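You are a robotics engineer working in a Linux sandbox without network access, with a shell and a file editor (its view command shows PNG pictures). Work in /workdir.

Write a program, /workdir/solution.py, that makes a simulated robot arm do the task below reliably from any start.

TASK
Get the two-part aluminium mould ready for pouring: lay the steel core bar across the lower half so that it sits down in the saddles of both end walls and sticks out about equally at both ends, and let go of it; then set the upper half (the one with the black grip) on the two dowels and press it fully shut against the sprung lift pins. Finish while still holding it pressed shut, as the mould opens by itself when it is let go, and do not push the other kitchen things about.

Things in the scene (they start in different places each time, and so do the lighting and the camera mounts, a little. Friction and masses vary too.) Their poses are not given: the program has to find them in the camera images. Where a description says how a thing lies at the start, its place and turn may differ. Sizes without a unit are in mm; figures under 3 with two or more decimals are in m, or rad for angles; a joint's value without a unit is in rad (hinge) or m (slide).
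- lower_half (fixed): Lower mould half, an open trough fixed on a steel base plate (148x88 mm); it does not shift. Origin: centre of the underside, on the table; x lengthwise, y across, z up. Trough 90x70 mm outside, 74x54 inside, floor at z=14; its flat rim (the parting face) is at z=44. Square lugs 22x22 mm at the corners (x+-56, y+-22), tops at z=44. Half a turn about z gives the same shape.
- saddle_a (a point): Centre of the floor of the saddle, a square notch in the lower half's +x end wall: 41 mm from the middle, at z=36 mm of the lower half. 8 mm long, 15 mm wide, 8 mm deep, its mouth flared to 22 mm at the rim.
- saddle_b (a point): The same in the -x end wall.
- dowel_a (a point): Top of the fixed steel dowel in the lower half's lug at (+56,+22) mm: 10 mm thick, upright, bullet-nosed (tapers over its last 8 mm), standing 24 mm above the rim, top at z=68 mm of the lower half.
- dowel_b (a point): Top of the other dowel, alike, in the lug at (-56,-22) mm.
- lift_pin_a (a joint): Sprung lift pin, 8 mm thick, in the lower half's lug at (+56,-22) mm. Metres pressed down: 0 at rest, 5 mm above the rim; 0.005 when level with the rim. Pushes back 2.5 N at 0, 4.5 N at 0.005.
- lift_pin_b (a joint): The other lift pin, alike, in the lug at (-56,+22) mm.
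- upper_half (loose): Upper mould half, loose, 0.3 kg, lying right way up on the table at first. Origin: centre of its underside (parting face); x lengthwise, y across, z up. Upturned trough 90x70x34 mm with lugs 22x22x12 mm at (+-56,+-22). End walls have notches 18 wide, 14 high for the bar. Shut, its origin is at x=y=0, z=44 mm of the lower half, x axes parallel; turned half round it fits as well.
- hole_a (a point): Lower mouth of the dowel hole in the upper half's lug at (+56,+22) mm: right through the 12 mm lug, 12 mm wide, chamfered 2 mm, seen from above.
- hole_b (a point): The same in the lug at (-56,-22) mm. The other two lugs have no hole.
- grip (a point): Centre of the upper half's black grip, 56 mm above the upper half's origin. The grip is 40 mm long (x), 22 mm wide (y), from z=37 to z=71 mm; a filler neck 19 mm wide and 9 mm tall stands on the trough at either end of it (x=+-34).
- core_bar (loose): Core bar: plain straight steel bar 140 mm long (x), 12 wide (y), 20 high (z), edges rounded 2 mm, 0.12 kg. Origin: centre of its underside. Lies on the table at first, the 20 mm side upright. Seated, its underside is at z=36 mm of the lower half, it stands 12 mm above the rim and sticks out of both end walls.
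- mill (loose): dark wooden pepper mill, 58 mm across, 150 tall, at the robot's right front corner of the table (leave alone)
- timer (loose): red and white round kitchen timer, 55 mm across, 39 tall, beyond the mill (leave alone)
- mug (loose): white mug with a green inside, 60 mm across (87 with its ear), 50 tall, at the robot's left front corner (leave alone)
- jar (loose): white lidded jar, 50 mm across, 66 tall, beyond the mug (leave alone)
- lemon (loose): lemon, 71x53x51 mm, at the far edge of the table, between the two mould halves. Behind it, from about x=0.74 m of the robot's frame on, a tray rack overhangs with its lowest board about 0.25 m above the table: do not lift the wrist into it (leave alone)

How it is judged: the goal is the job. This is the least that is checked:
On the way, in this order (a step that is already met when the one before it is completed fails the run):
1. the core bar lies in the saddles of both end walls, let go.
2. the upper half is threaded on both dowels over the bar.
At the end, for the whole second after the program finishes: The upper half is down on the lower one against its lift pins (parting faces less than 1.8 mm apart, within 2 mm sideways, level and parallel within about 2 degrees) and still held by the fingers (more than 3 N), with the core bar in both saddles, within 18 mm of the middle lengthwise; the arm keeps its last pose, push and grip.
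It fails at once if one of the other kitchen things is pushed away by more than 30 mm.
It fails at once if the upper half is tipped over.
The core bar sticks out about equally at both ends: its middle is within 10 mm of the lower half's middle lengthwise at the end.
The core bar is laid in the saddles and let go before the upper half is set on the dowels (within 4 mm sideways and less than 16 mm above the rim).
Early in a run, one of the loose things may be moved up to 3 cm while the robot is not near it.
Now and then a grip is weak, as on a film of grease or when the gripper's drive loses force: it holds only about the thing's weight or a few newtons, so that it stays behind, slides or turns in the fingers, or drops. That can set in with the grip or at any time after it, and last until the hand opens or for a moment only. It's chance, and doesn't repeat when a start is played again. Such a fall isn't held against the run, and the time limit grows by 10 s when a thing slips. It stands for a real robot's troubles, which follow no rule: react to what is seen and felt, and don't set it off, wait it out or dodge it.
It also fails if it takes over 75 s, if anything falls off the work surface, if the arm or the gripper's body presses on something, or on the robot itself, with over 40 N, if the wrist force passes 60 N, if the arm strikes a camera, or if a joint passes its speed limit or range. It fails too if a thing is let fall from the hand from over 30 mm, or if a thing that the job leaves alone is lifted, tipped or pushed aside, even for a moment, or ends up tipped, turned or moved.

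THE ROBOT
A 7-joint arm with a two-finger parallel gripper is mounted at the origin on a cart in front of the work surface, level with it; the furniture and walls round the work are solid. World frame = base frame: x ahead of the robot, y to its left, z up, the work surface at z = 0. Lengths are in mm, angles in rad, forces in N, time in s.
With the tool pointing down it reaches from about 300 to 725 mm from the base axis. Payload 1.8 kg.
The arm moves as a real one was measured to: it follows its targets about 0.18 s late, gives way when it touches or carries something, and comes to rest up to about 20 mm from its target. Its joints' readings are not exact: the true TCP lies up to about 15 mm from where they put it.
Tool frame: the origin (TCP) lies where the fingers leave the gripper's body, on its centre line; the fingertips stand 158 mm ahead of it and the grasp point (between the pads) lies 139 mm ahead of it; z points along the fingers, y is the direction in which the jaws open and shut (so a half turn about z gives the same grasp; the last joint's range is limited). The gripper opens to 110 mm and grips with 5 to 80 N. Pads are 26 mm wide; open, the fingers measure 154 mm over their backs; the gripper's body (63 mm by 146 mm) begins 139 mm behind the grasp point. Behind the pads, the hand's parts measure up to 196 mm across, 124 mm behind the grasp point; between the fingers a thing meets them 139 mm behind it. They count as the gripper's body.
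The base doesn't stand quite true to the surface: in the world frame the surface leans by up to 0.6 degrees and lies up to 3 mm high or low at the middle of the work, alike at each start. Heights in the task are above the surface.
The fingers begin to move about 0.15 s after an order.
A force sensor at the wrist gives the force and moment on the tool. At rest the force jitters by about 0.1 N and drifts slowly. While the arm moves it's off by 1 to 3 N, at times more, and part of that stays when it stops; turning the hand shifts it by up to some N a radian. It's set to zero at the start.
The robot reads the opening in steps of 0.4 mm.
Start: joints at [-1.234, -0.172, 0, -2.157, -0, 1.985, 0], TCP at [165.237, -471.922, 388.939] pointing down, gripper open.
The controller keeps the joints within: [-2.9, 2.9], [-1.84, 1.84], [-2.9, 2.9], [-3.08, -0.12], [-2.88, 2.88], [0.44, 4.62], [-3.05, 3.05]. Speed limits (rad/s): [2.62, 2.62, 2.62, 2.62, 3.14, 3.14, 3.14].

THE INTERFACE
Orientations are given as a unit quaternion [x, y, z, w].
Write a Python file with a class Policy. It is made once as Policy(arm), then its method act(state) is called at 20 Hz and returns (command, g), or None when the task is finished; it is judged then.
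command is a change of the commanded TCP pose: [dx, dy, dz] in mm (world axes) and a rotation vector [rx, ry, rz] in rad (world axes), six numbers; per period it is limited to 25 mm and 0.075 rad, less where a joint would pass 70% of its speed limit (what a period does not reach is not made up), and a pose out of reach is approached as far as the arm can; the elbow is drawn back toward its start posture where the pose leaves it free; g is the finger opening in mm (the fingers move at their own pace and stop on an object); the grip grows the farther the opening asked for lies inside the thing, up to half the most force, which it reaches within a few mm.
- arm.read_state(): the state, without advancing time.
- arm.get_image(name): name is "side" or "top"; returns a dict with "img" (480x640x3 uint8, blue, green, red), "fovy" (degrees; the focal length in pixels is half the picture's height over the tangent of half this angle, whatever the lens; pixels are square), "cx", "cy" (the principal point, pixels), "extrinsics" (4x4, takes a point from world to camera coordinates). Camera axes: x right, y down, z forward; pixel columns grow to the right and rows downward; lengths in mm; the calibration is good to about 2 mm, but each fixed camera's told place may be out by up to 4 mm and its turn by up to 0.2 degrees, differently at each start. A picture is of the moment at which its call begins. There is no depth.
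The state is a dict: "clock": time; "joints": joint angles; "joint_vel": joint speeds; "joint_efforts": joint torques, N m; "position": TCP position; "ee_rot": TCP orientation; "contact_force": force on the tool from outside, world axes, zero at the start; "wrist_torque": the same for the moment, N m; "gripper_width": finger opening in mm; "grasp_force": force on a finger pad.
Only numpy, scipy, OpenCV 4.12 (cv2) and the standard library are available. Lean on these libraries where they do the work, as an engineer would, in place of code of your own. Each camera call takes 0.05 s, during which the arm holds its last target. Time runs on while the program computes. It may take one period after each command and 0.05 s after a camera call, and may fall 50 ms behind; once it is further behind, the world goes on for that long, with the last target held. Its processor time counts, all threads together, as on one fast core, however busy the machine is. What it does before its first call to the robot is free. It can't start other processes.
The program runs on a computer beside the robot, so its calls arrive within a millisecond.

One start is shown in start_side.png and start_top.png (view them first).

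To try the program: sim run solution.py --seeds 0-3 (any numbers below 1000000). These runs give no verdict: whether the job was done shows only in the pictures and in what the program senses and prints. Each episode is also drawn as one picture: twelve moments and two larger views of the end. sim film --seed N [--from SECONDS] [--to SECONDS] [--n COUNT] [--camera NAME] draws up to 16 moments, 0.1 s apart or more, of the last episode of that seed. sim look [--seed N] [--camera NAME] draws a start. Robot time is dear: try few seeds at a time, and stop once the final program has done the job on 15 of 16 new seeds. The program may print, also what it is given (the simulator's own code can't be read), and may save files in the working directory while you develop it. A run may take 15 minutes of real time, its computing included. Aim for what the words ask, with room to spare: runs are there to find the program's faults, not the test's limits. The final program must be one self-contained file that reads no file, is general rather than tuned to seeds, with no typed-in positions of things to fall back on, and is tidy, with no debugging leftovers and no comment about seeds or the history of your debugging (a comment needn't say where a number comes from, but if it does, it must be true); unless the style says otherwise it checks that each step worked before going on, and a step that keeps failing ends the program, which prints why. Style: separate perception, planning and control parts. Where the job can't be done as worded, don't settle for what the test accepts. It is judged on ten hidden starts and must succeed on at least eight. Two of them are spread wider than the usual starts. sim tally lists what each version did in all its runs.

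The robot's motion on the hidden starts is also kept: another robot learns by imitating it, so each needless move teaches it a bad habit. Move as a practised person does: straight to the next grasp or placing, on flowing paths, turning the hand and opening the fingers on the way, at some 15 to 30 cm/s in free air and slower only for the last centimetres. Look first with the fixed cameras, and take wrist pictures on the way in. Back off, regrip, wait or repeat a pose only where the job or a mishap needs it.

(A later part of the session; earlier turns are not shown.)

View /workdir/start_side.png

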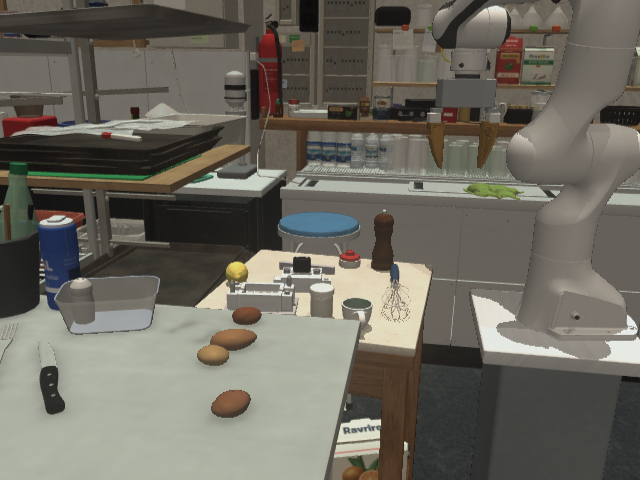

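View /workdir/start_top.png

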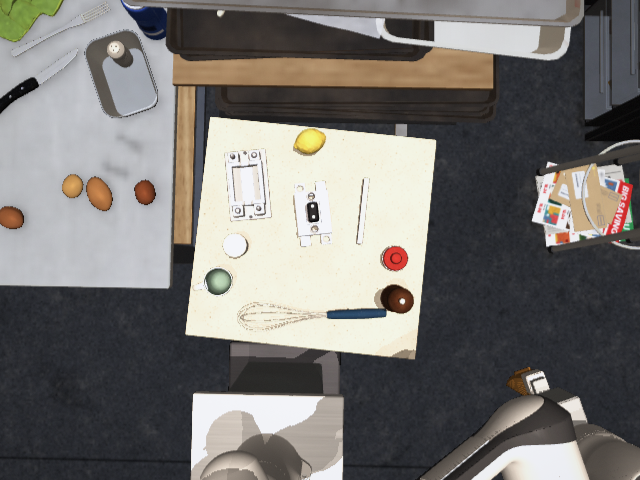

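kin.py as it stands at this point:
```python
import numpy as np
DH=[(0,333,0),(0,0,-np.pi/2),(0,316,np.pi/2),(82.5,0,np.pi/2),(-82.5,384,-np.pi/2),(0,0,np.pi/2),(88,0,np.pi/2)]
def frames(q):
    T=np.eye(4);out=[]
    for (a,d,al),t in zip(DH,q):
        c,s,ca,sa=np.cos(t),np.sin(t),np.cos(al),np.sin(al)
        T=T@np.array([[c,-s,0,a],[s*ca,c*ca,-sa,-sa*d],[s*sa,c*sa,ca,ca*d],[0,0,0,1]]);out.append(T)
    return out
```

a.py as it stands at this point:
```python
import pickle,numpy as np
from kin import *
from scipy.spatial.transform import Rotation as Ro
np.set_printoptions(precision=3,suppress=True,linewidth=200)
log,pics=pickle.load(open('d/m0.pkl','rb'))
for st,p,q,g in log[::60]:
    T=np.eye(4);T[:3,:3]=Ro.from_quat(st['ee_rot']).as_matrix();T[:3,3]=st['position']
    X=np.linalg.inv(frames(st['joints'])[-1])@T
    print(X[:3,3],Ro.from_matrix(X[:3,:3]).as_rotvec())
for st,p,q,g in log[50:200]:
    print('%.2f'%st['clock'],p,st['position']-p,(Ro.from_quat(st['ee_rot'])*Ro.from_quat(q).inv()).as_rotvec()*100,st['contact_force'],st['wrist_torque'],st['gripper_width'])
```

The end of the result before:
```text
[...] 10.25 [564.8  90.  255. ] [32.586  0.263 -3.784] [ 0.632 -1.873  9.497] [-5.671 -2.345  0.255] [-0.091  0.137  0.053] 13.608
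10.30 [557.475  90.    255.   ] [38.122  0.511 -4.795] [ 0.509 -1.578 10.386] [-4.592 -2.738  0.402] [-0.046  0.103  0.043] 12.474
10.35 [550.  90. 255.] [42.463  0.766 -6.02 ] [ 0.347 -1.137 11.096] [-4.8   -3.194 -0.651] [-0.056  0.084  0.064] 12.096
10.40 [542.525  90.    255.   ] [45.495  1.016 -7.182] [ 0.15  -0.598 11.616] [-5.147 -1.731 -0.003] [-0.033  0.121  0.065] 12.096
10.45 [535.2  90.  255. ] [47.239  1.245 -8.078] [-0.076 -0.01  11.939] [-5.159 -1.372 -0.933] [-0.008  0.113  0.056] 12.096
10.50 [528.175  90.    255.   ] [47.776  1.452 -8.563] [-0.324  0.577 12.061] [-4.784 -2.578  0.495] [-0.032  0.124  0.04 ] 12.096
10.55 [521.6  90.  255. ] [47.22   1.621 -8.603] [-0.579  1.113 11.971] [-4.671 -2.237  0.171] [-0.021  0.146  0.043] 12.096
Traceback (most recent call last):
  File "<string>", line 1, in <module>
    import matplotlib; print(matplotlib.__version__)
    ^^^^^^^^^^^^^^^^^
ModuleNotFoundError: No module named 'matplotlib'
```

```bash
cd /workdir; cat > common.py <<'E'
import pickle,cv2,numpy as np
from kin import *
from scipy.spatial.transform import Rotation as Ro
np.set_printoptions(precision=3,suppress=True,linewidth=200)
def proj(c,P):
    P=np.asarray(P,float);E=c['extrinsics'];X=P@E[:3,:3].T+E[:3,3];f=240/np.tan(np.radians(c['fovy'])/2)
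    return np.stack([c['cx']+f*X[...,0]/X[...,2],c['cy']+f*X[...,1]/X[...,2]],-1)
def tool(st):
    T=np.eye(4);T[:3,:3]=Ro.from_quat(st['ee_rot']).as_matrix();T[:3,3]=st['position'];return T
def tf(T,P): return np.asarray(P,float)@T[:3,:3].T+T[:3,3]
def zoom(img,c,w,h,k,pts=(),interp=cv2.INTER_NEAREST):
    x0,y0=int(c[0])-w,int(c[1])-h
    im=cv2.copyMakeBorder(img,200,200,200,200,0)[y0+200:y0+200+2*h,x0+200:x0+200+2*w]
    im=cv2.resize(im,None,fx=k,fy=k,interpolation=interp)
    for p in pts: cv2.circle(im,(int((p[0]-x0+.5)*k),int((p[1]-y0+.5)*k)),2,(0,255,0),-1)
    return im
E
cat > a.py <<'E'
from common import *
log,pics=pickle.load(open('d/m0.pkl','rb'))
A=[];B=[]
for d in pics:
    c=d['side'];T=tool(c['st']);w=c['st']['gripper_width']/2
    P=proj(c,tf(T,[(x,y,158) for x in(-13,13) for y in(-w,w)]+[(x,y,z) for x in(-31.5,31.5) for y in (-73,73) for z in(0,)]))
    A.append(zoom(c['img'],proj(c,tf(T,(0,0,50))),40,65,6,P))
    c=d['top'];T=tool(c['st']);P=proj(c,tf(T,[(0,0,-280)]))
    B.append(zoom(c['img'],P[0],40,40,6,P))
cv2.imwrite('d/S.png',np.vstack([np.hstack(A[i:i+4]) for i in range(0,8,4)]))
cv2.imwrite('d/T.png',np.vstack([np.hstack(B[i:i+4]) for i in range(0,8,4)]))
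E
python3 a.py
```

View /workdir/d/T.png

View /workdir/d/S.png

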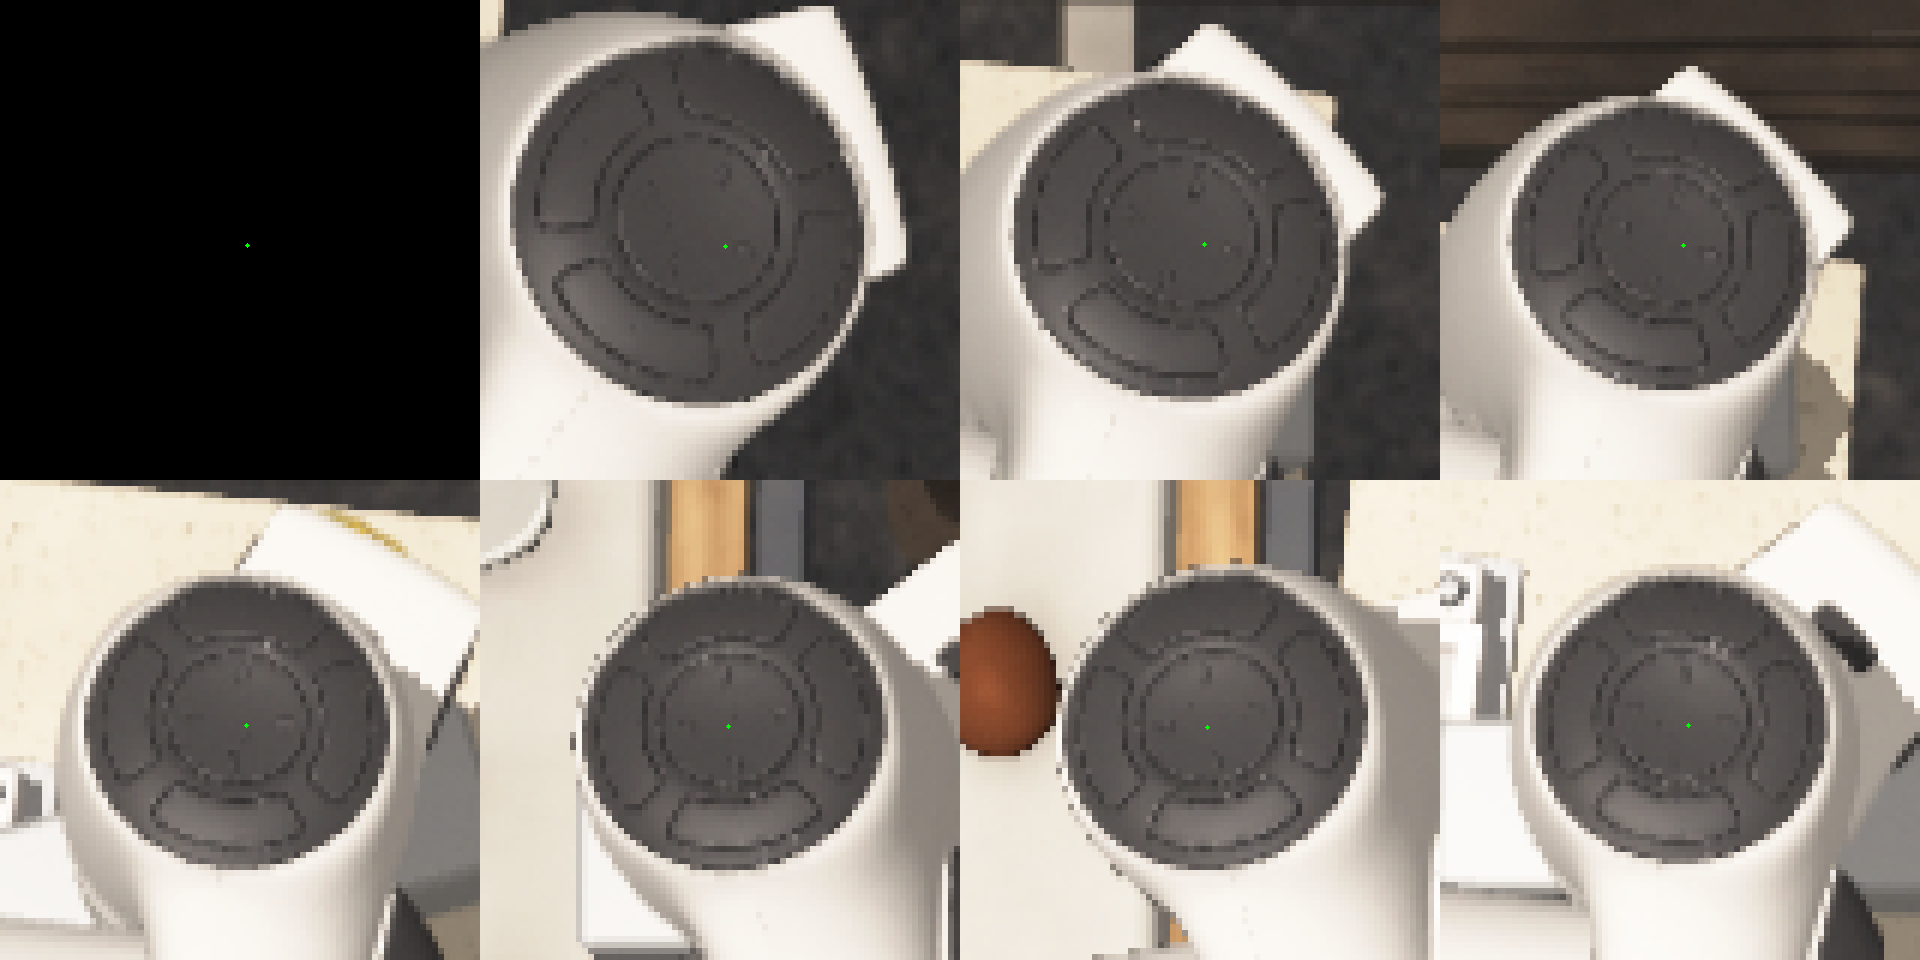

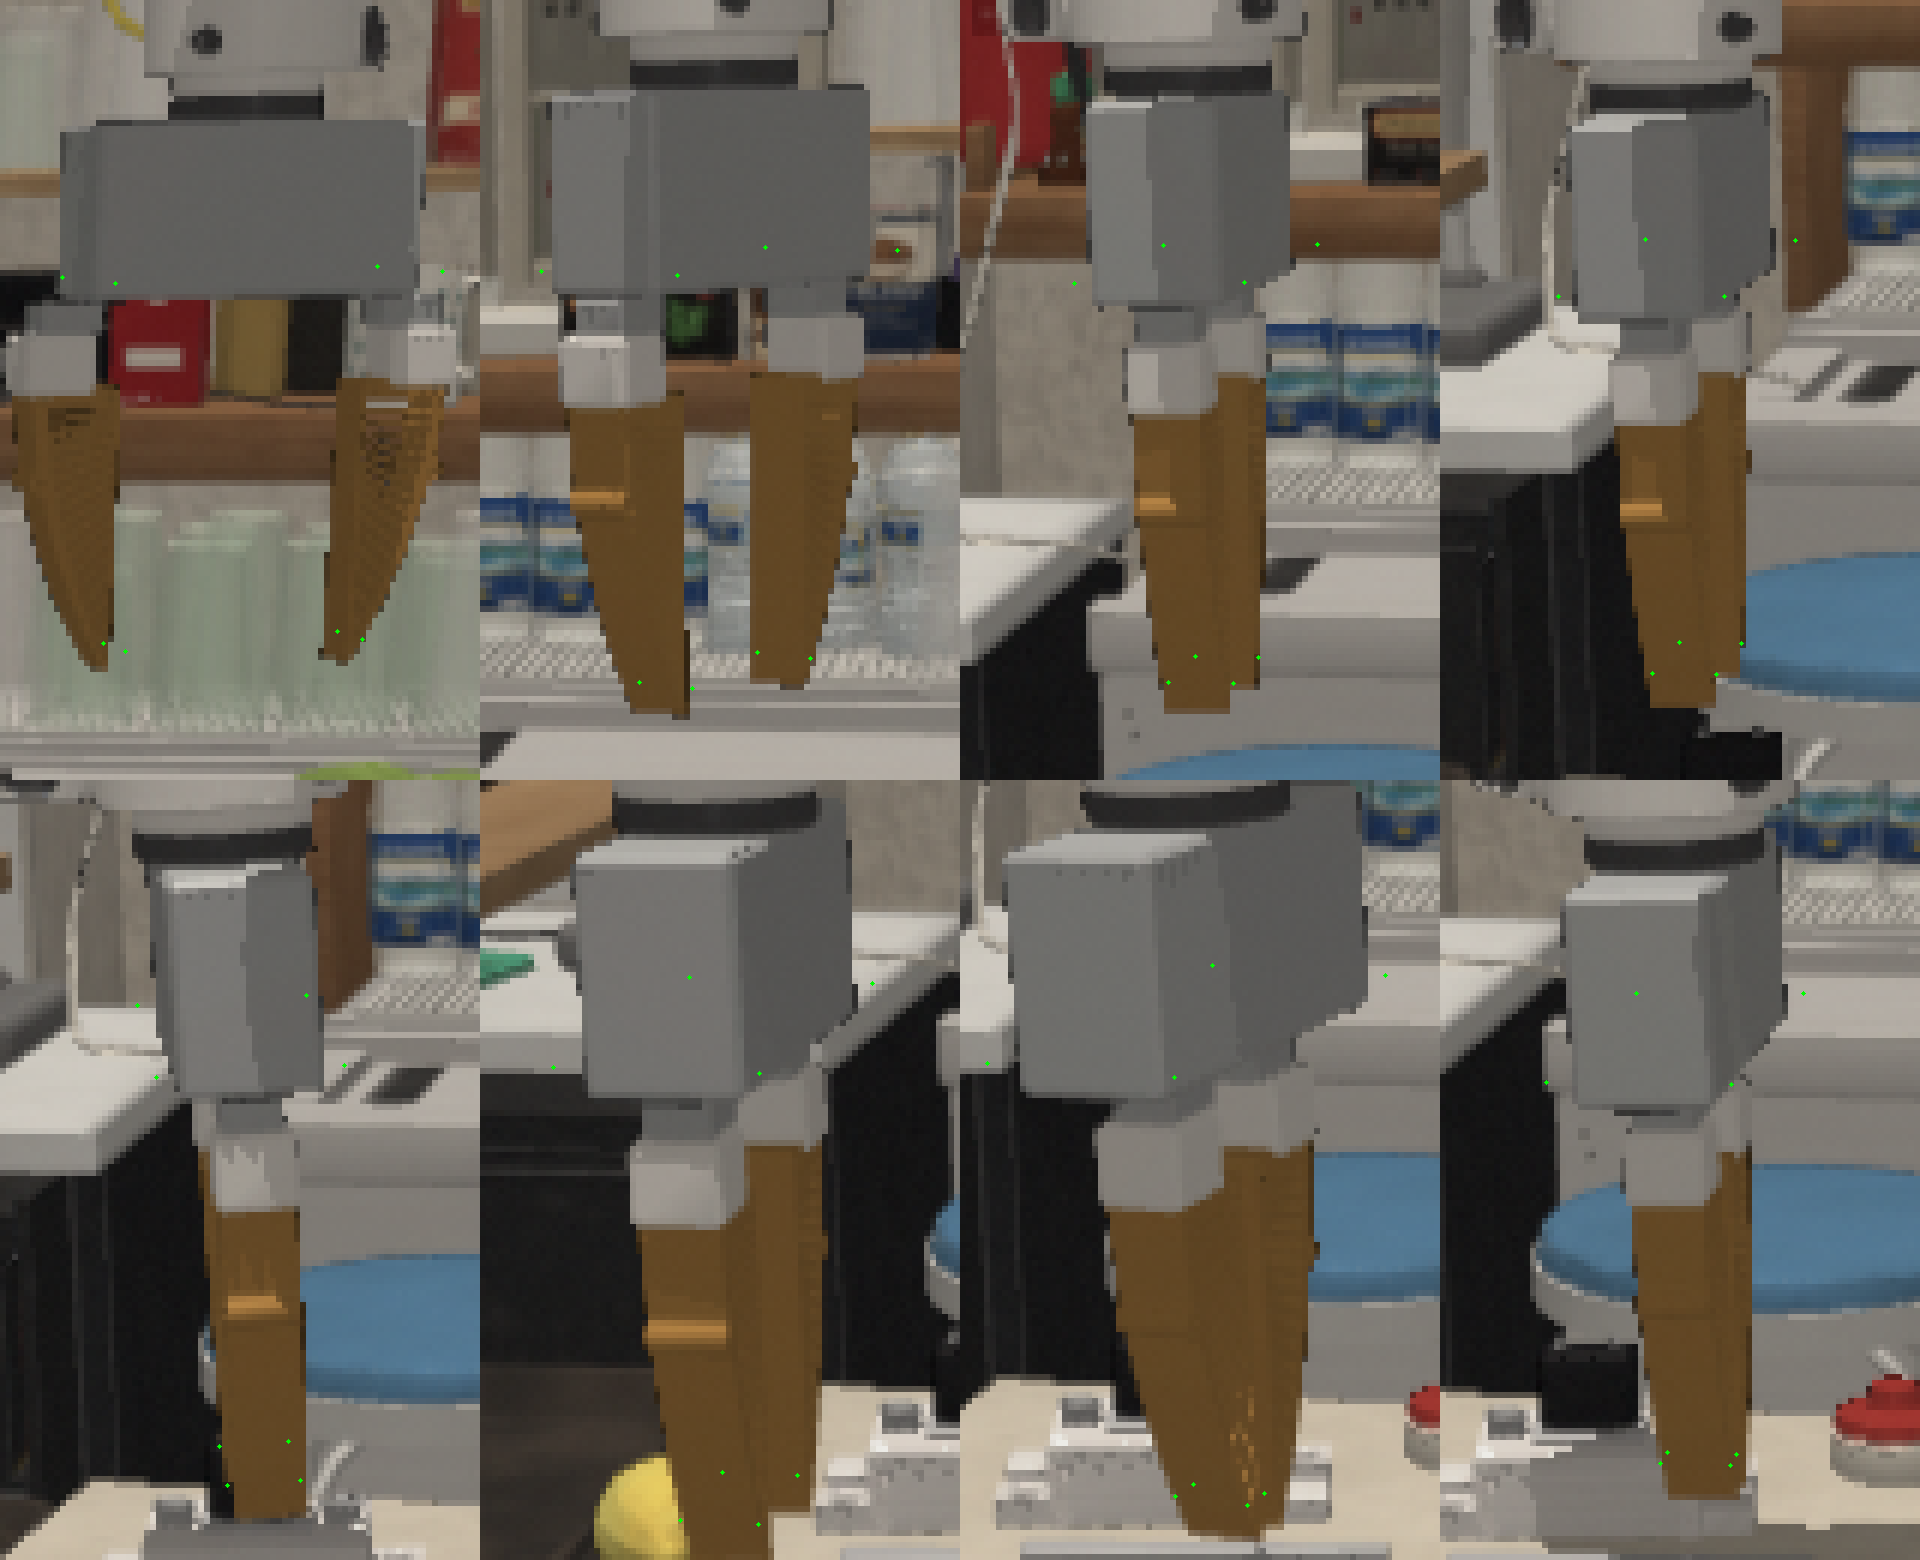

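```bash
cd /workdir; cat > a.py <<'E'
from common import *
A=[]
for k in range(18):
    d=pickle.load(open(f'd/p{k}.pkl','rb'))
    c=d['side'];st=d['st'];T=tool(st);w=st['gripper_width']/2
    P=proj(c,tf(T,[(x,y,158) for x in(-13,13) for y in(-w,w)]))
    A.append(zoom(c['img'],proj(c,tf(T,(0,0,110))),40,35,4,P))
    print(k,st['joints']*1000,st['joint_efforts'])
cv2.imwrite('d/S.png',np.vstack([np.hstack(A[i:i+6]) for i in range(0,18,6)]))
E
python3 a.py
```

View /workdir/d/S.png

```text
0 [-1234.002  -161.517     0.038 -2156.305     0.     1985.446     0.005] [ -0.276 -28.795  -0.481  25.964   0.733   2.842  -0.031]
1 [-1233.999  -161.514     0.034 -2156.308     0.001  1985.455    -0.001] [ -0.273 -28.778  -0.473  25.984   0.748   2.849  -0.031]
2 [-1233.995  -161.514     0.036 -2156.305    -0.002  1985.457     0.001] [ -0.276 -28.794  -0.498  25.964   0.738   2.843  -0.05 ]
3 [-1233.998  -161.514     0.033 -2156.305     0.006  1985.453     0.002] [ -0.258 -28.787  -0.489  25.948   0.737   2.853  -0.028]
4 [-1233.998  -161.514     0.035 -2156.303     0.002  1985.453    -0.005] [ -0.27  -28.808  -0.496  25.967   0.73    2.866  -0.054]
5 [-1233.998  -161.517     0.034 -2156.31      0.003  1985.449    -0.006] [ -0.263 -28.812  -0.48   25.94    0.727   2.839  -0.024]
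6 [-1234.003  -161.518     0.034 -2156.307    -0.003  1985.457    -0.   ] [ -0.255 -28.779  -0.48   25.967   0.719   2.852  -0.043]
7 [-1234.001  -161.514     0.033 -2156.311     0.002  1985.45     -0.001] [ -0.24  -28.806  -0.509  25.983   0.728   2.824  -0.03 ]
8 [-1233.999  -161.516     0.028 -2156.303     0.004  1985.457     0.002] [ -0.241 -28.81   -0.492  25.946   0.741   2.845  -0.046]
9 [-1233.995  -161.518     0.039 -2156.3      -0.003  1985.455     0.001] [ -0.284 -28.809  -0.467  25.968   0.725   2.832  -0.056]
10 [-1233.999  -161.511     0.034 -2156.303     0.003  1985.45     -0.003] [ -0.256 -28.774  -0.486  25.947   0.746   2.85   -0.056]
11 [-1233.995  -161.515     0.03  -2156.313     0.003  1985.457    -0.   ] [ -0.242 -28.788  -0.52   25.975   0.715   2.823  -0.039]
12 [-1233.996  -161.514     0.032 -2156.307     0.003  1985.454     0.007] [ -0.27  -28.822  -0.474  25.943   0.701   2.817  -0.03 ]
13 [-1233.998  -161.516     0.036 -2156.303     0.002  1985.451     0.   ] [ -0.264 -28.833  -0.491  25.965   0.729   2.824  -0.022]
14 [-1234.003  -161.513     0.027 -2156.306     0.01   1985.454     0.001] [ -0.252 -28.797  -0.475  25.973   0.738   2.848  -0.026]
15 [-1234.003  -161.515     0.032 -2156.304     0.     1985.454     0.001] [ -0.261 -28.79   -0.482  25.965   0.746   2.831  -0.047]
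16 [-1234.     -161.515     0.033 -2156.301     0.001  1985.459     0.002] [ -0.246 -28.798  -0.487  25.957   0.743   2.841  -0.068]
17 [-1233.998  -161.512     0.036 -2156.309     0.003  1985.456     0.002] [ -0.236 -28.775  -0.475  25.956   0.728   2.84   -0.033]
```

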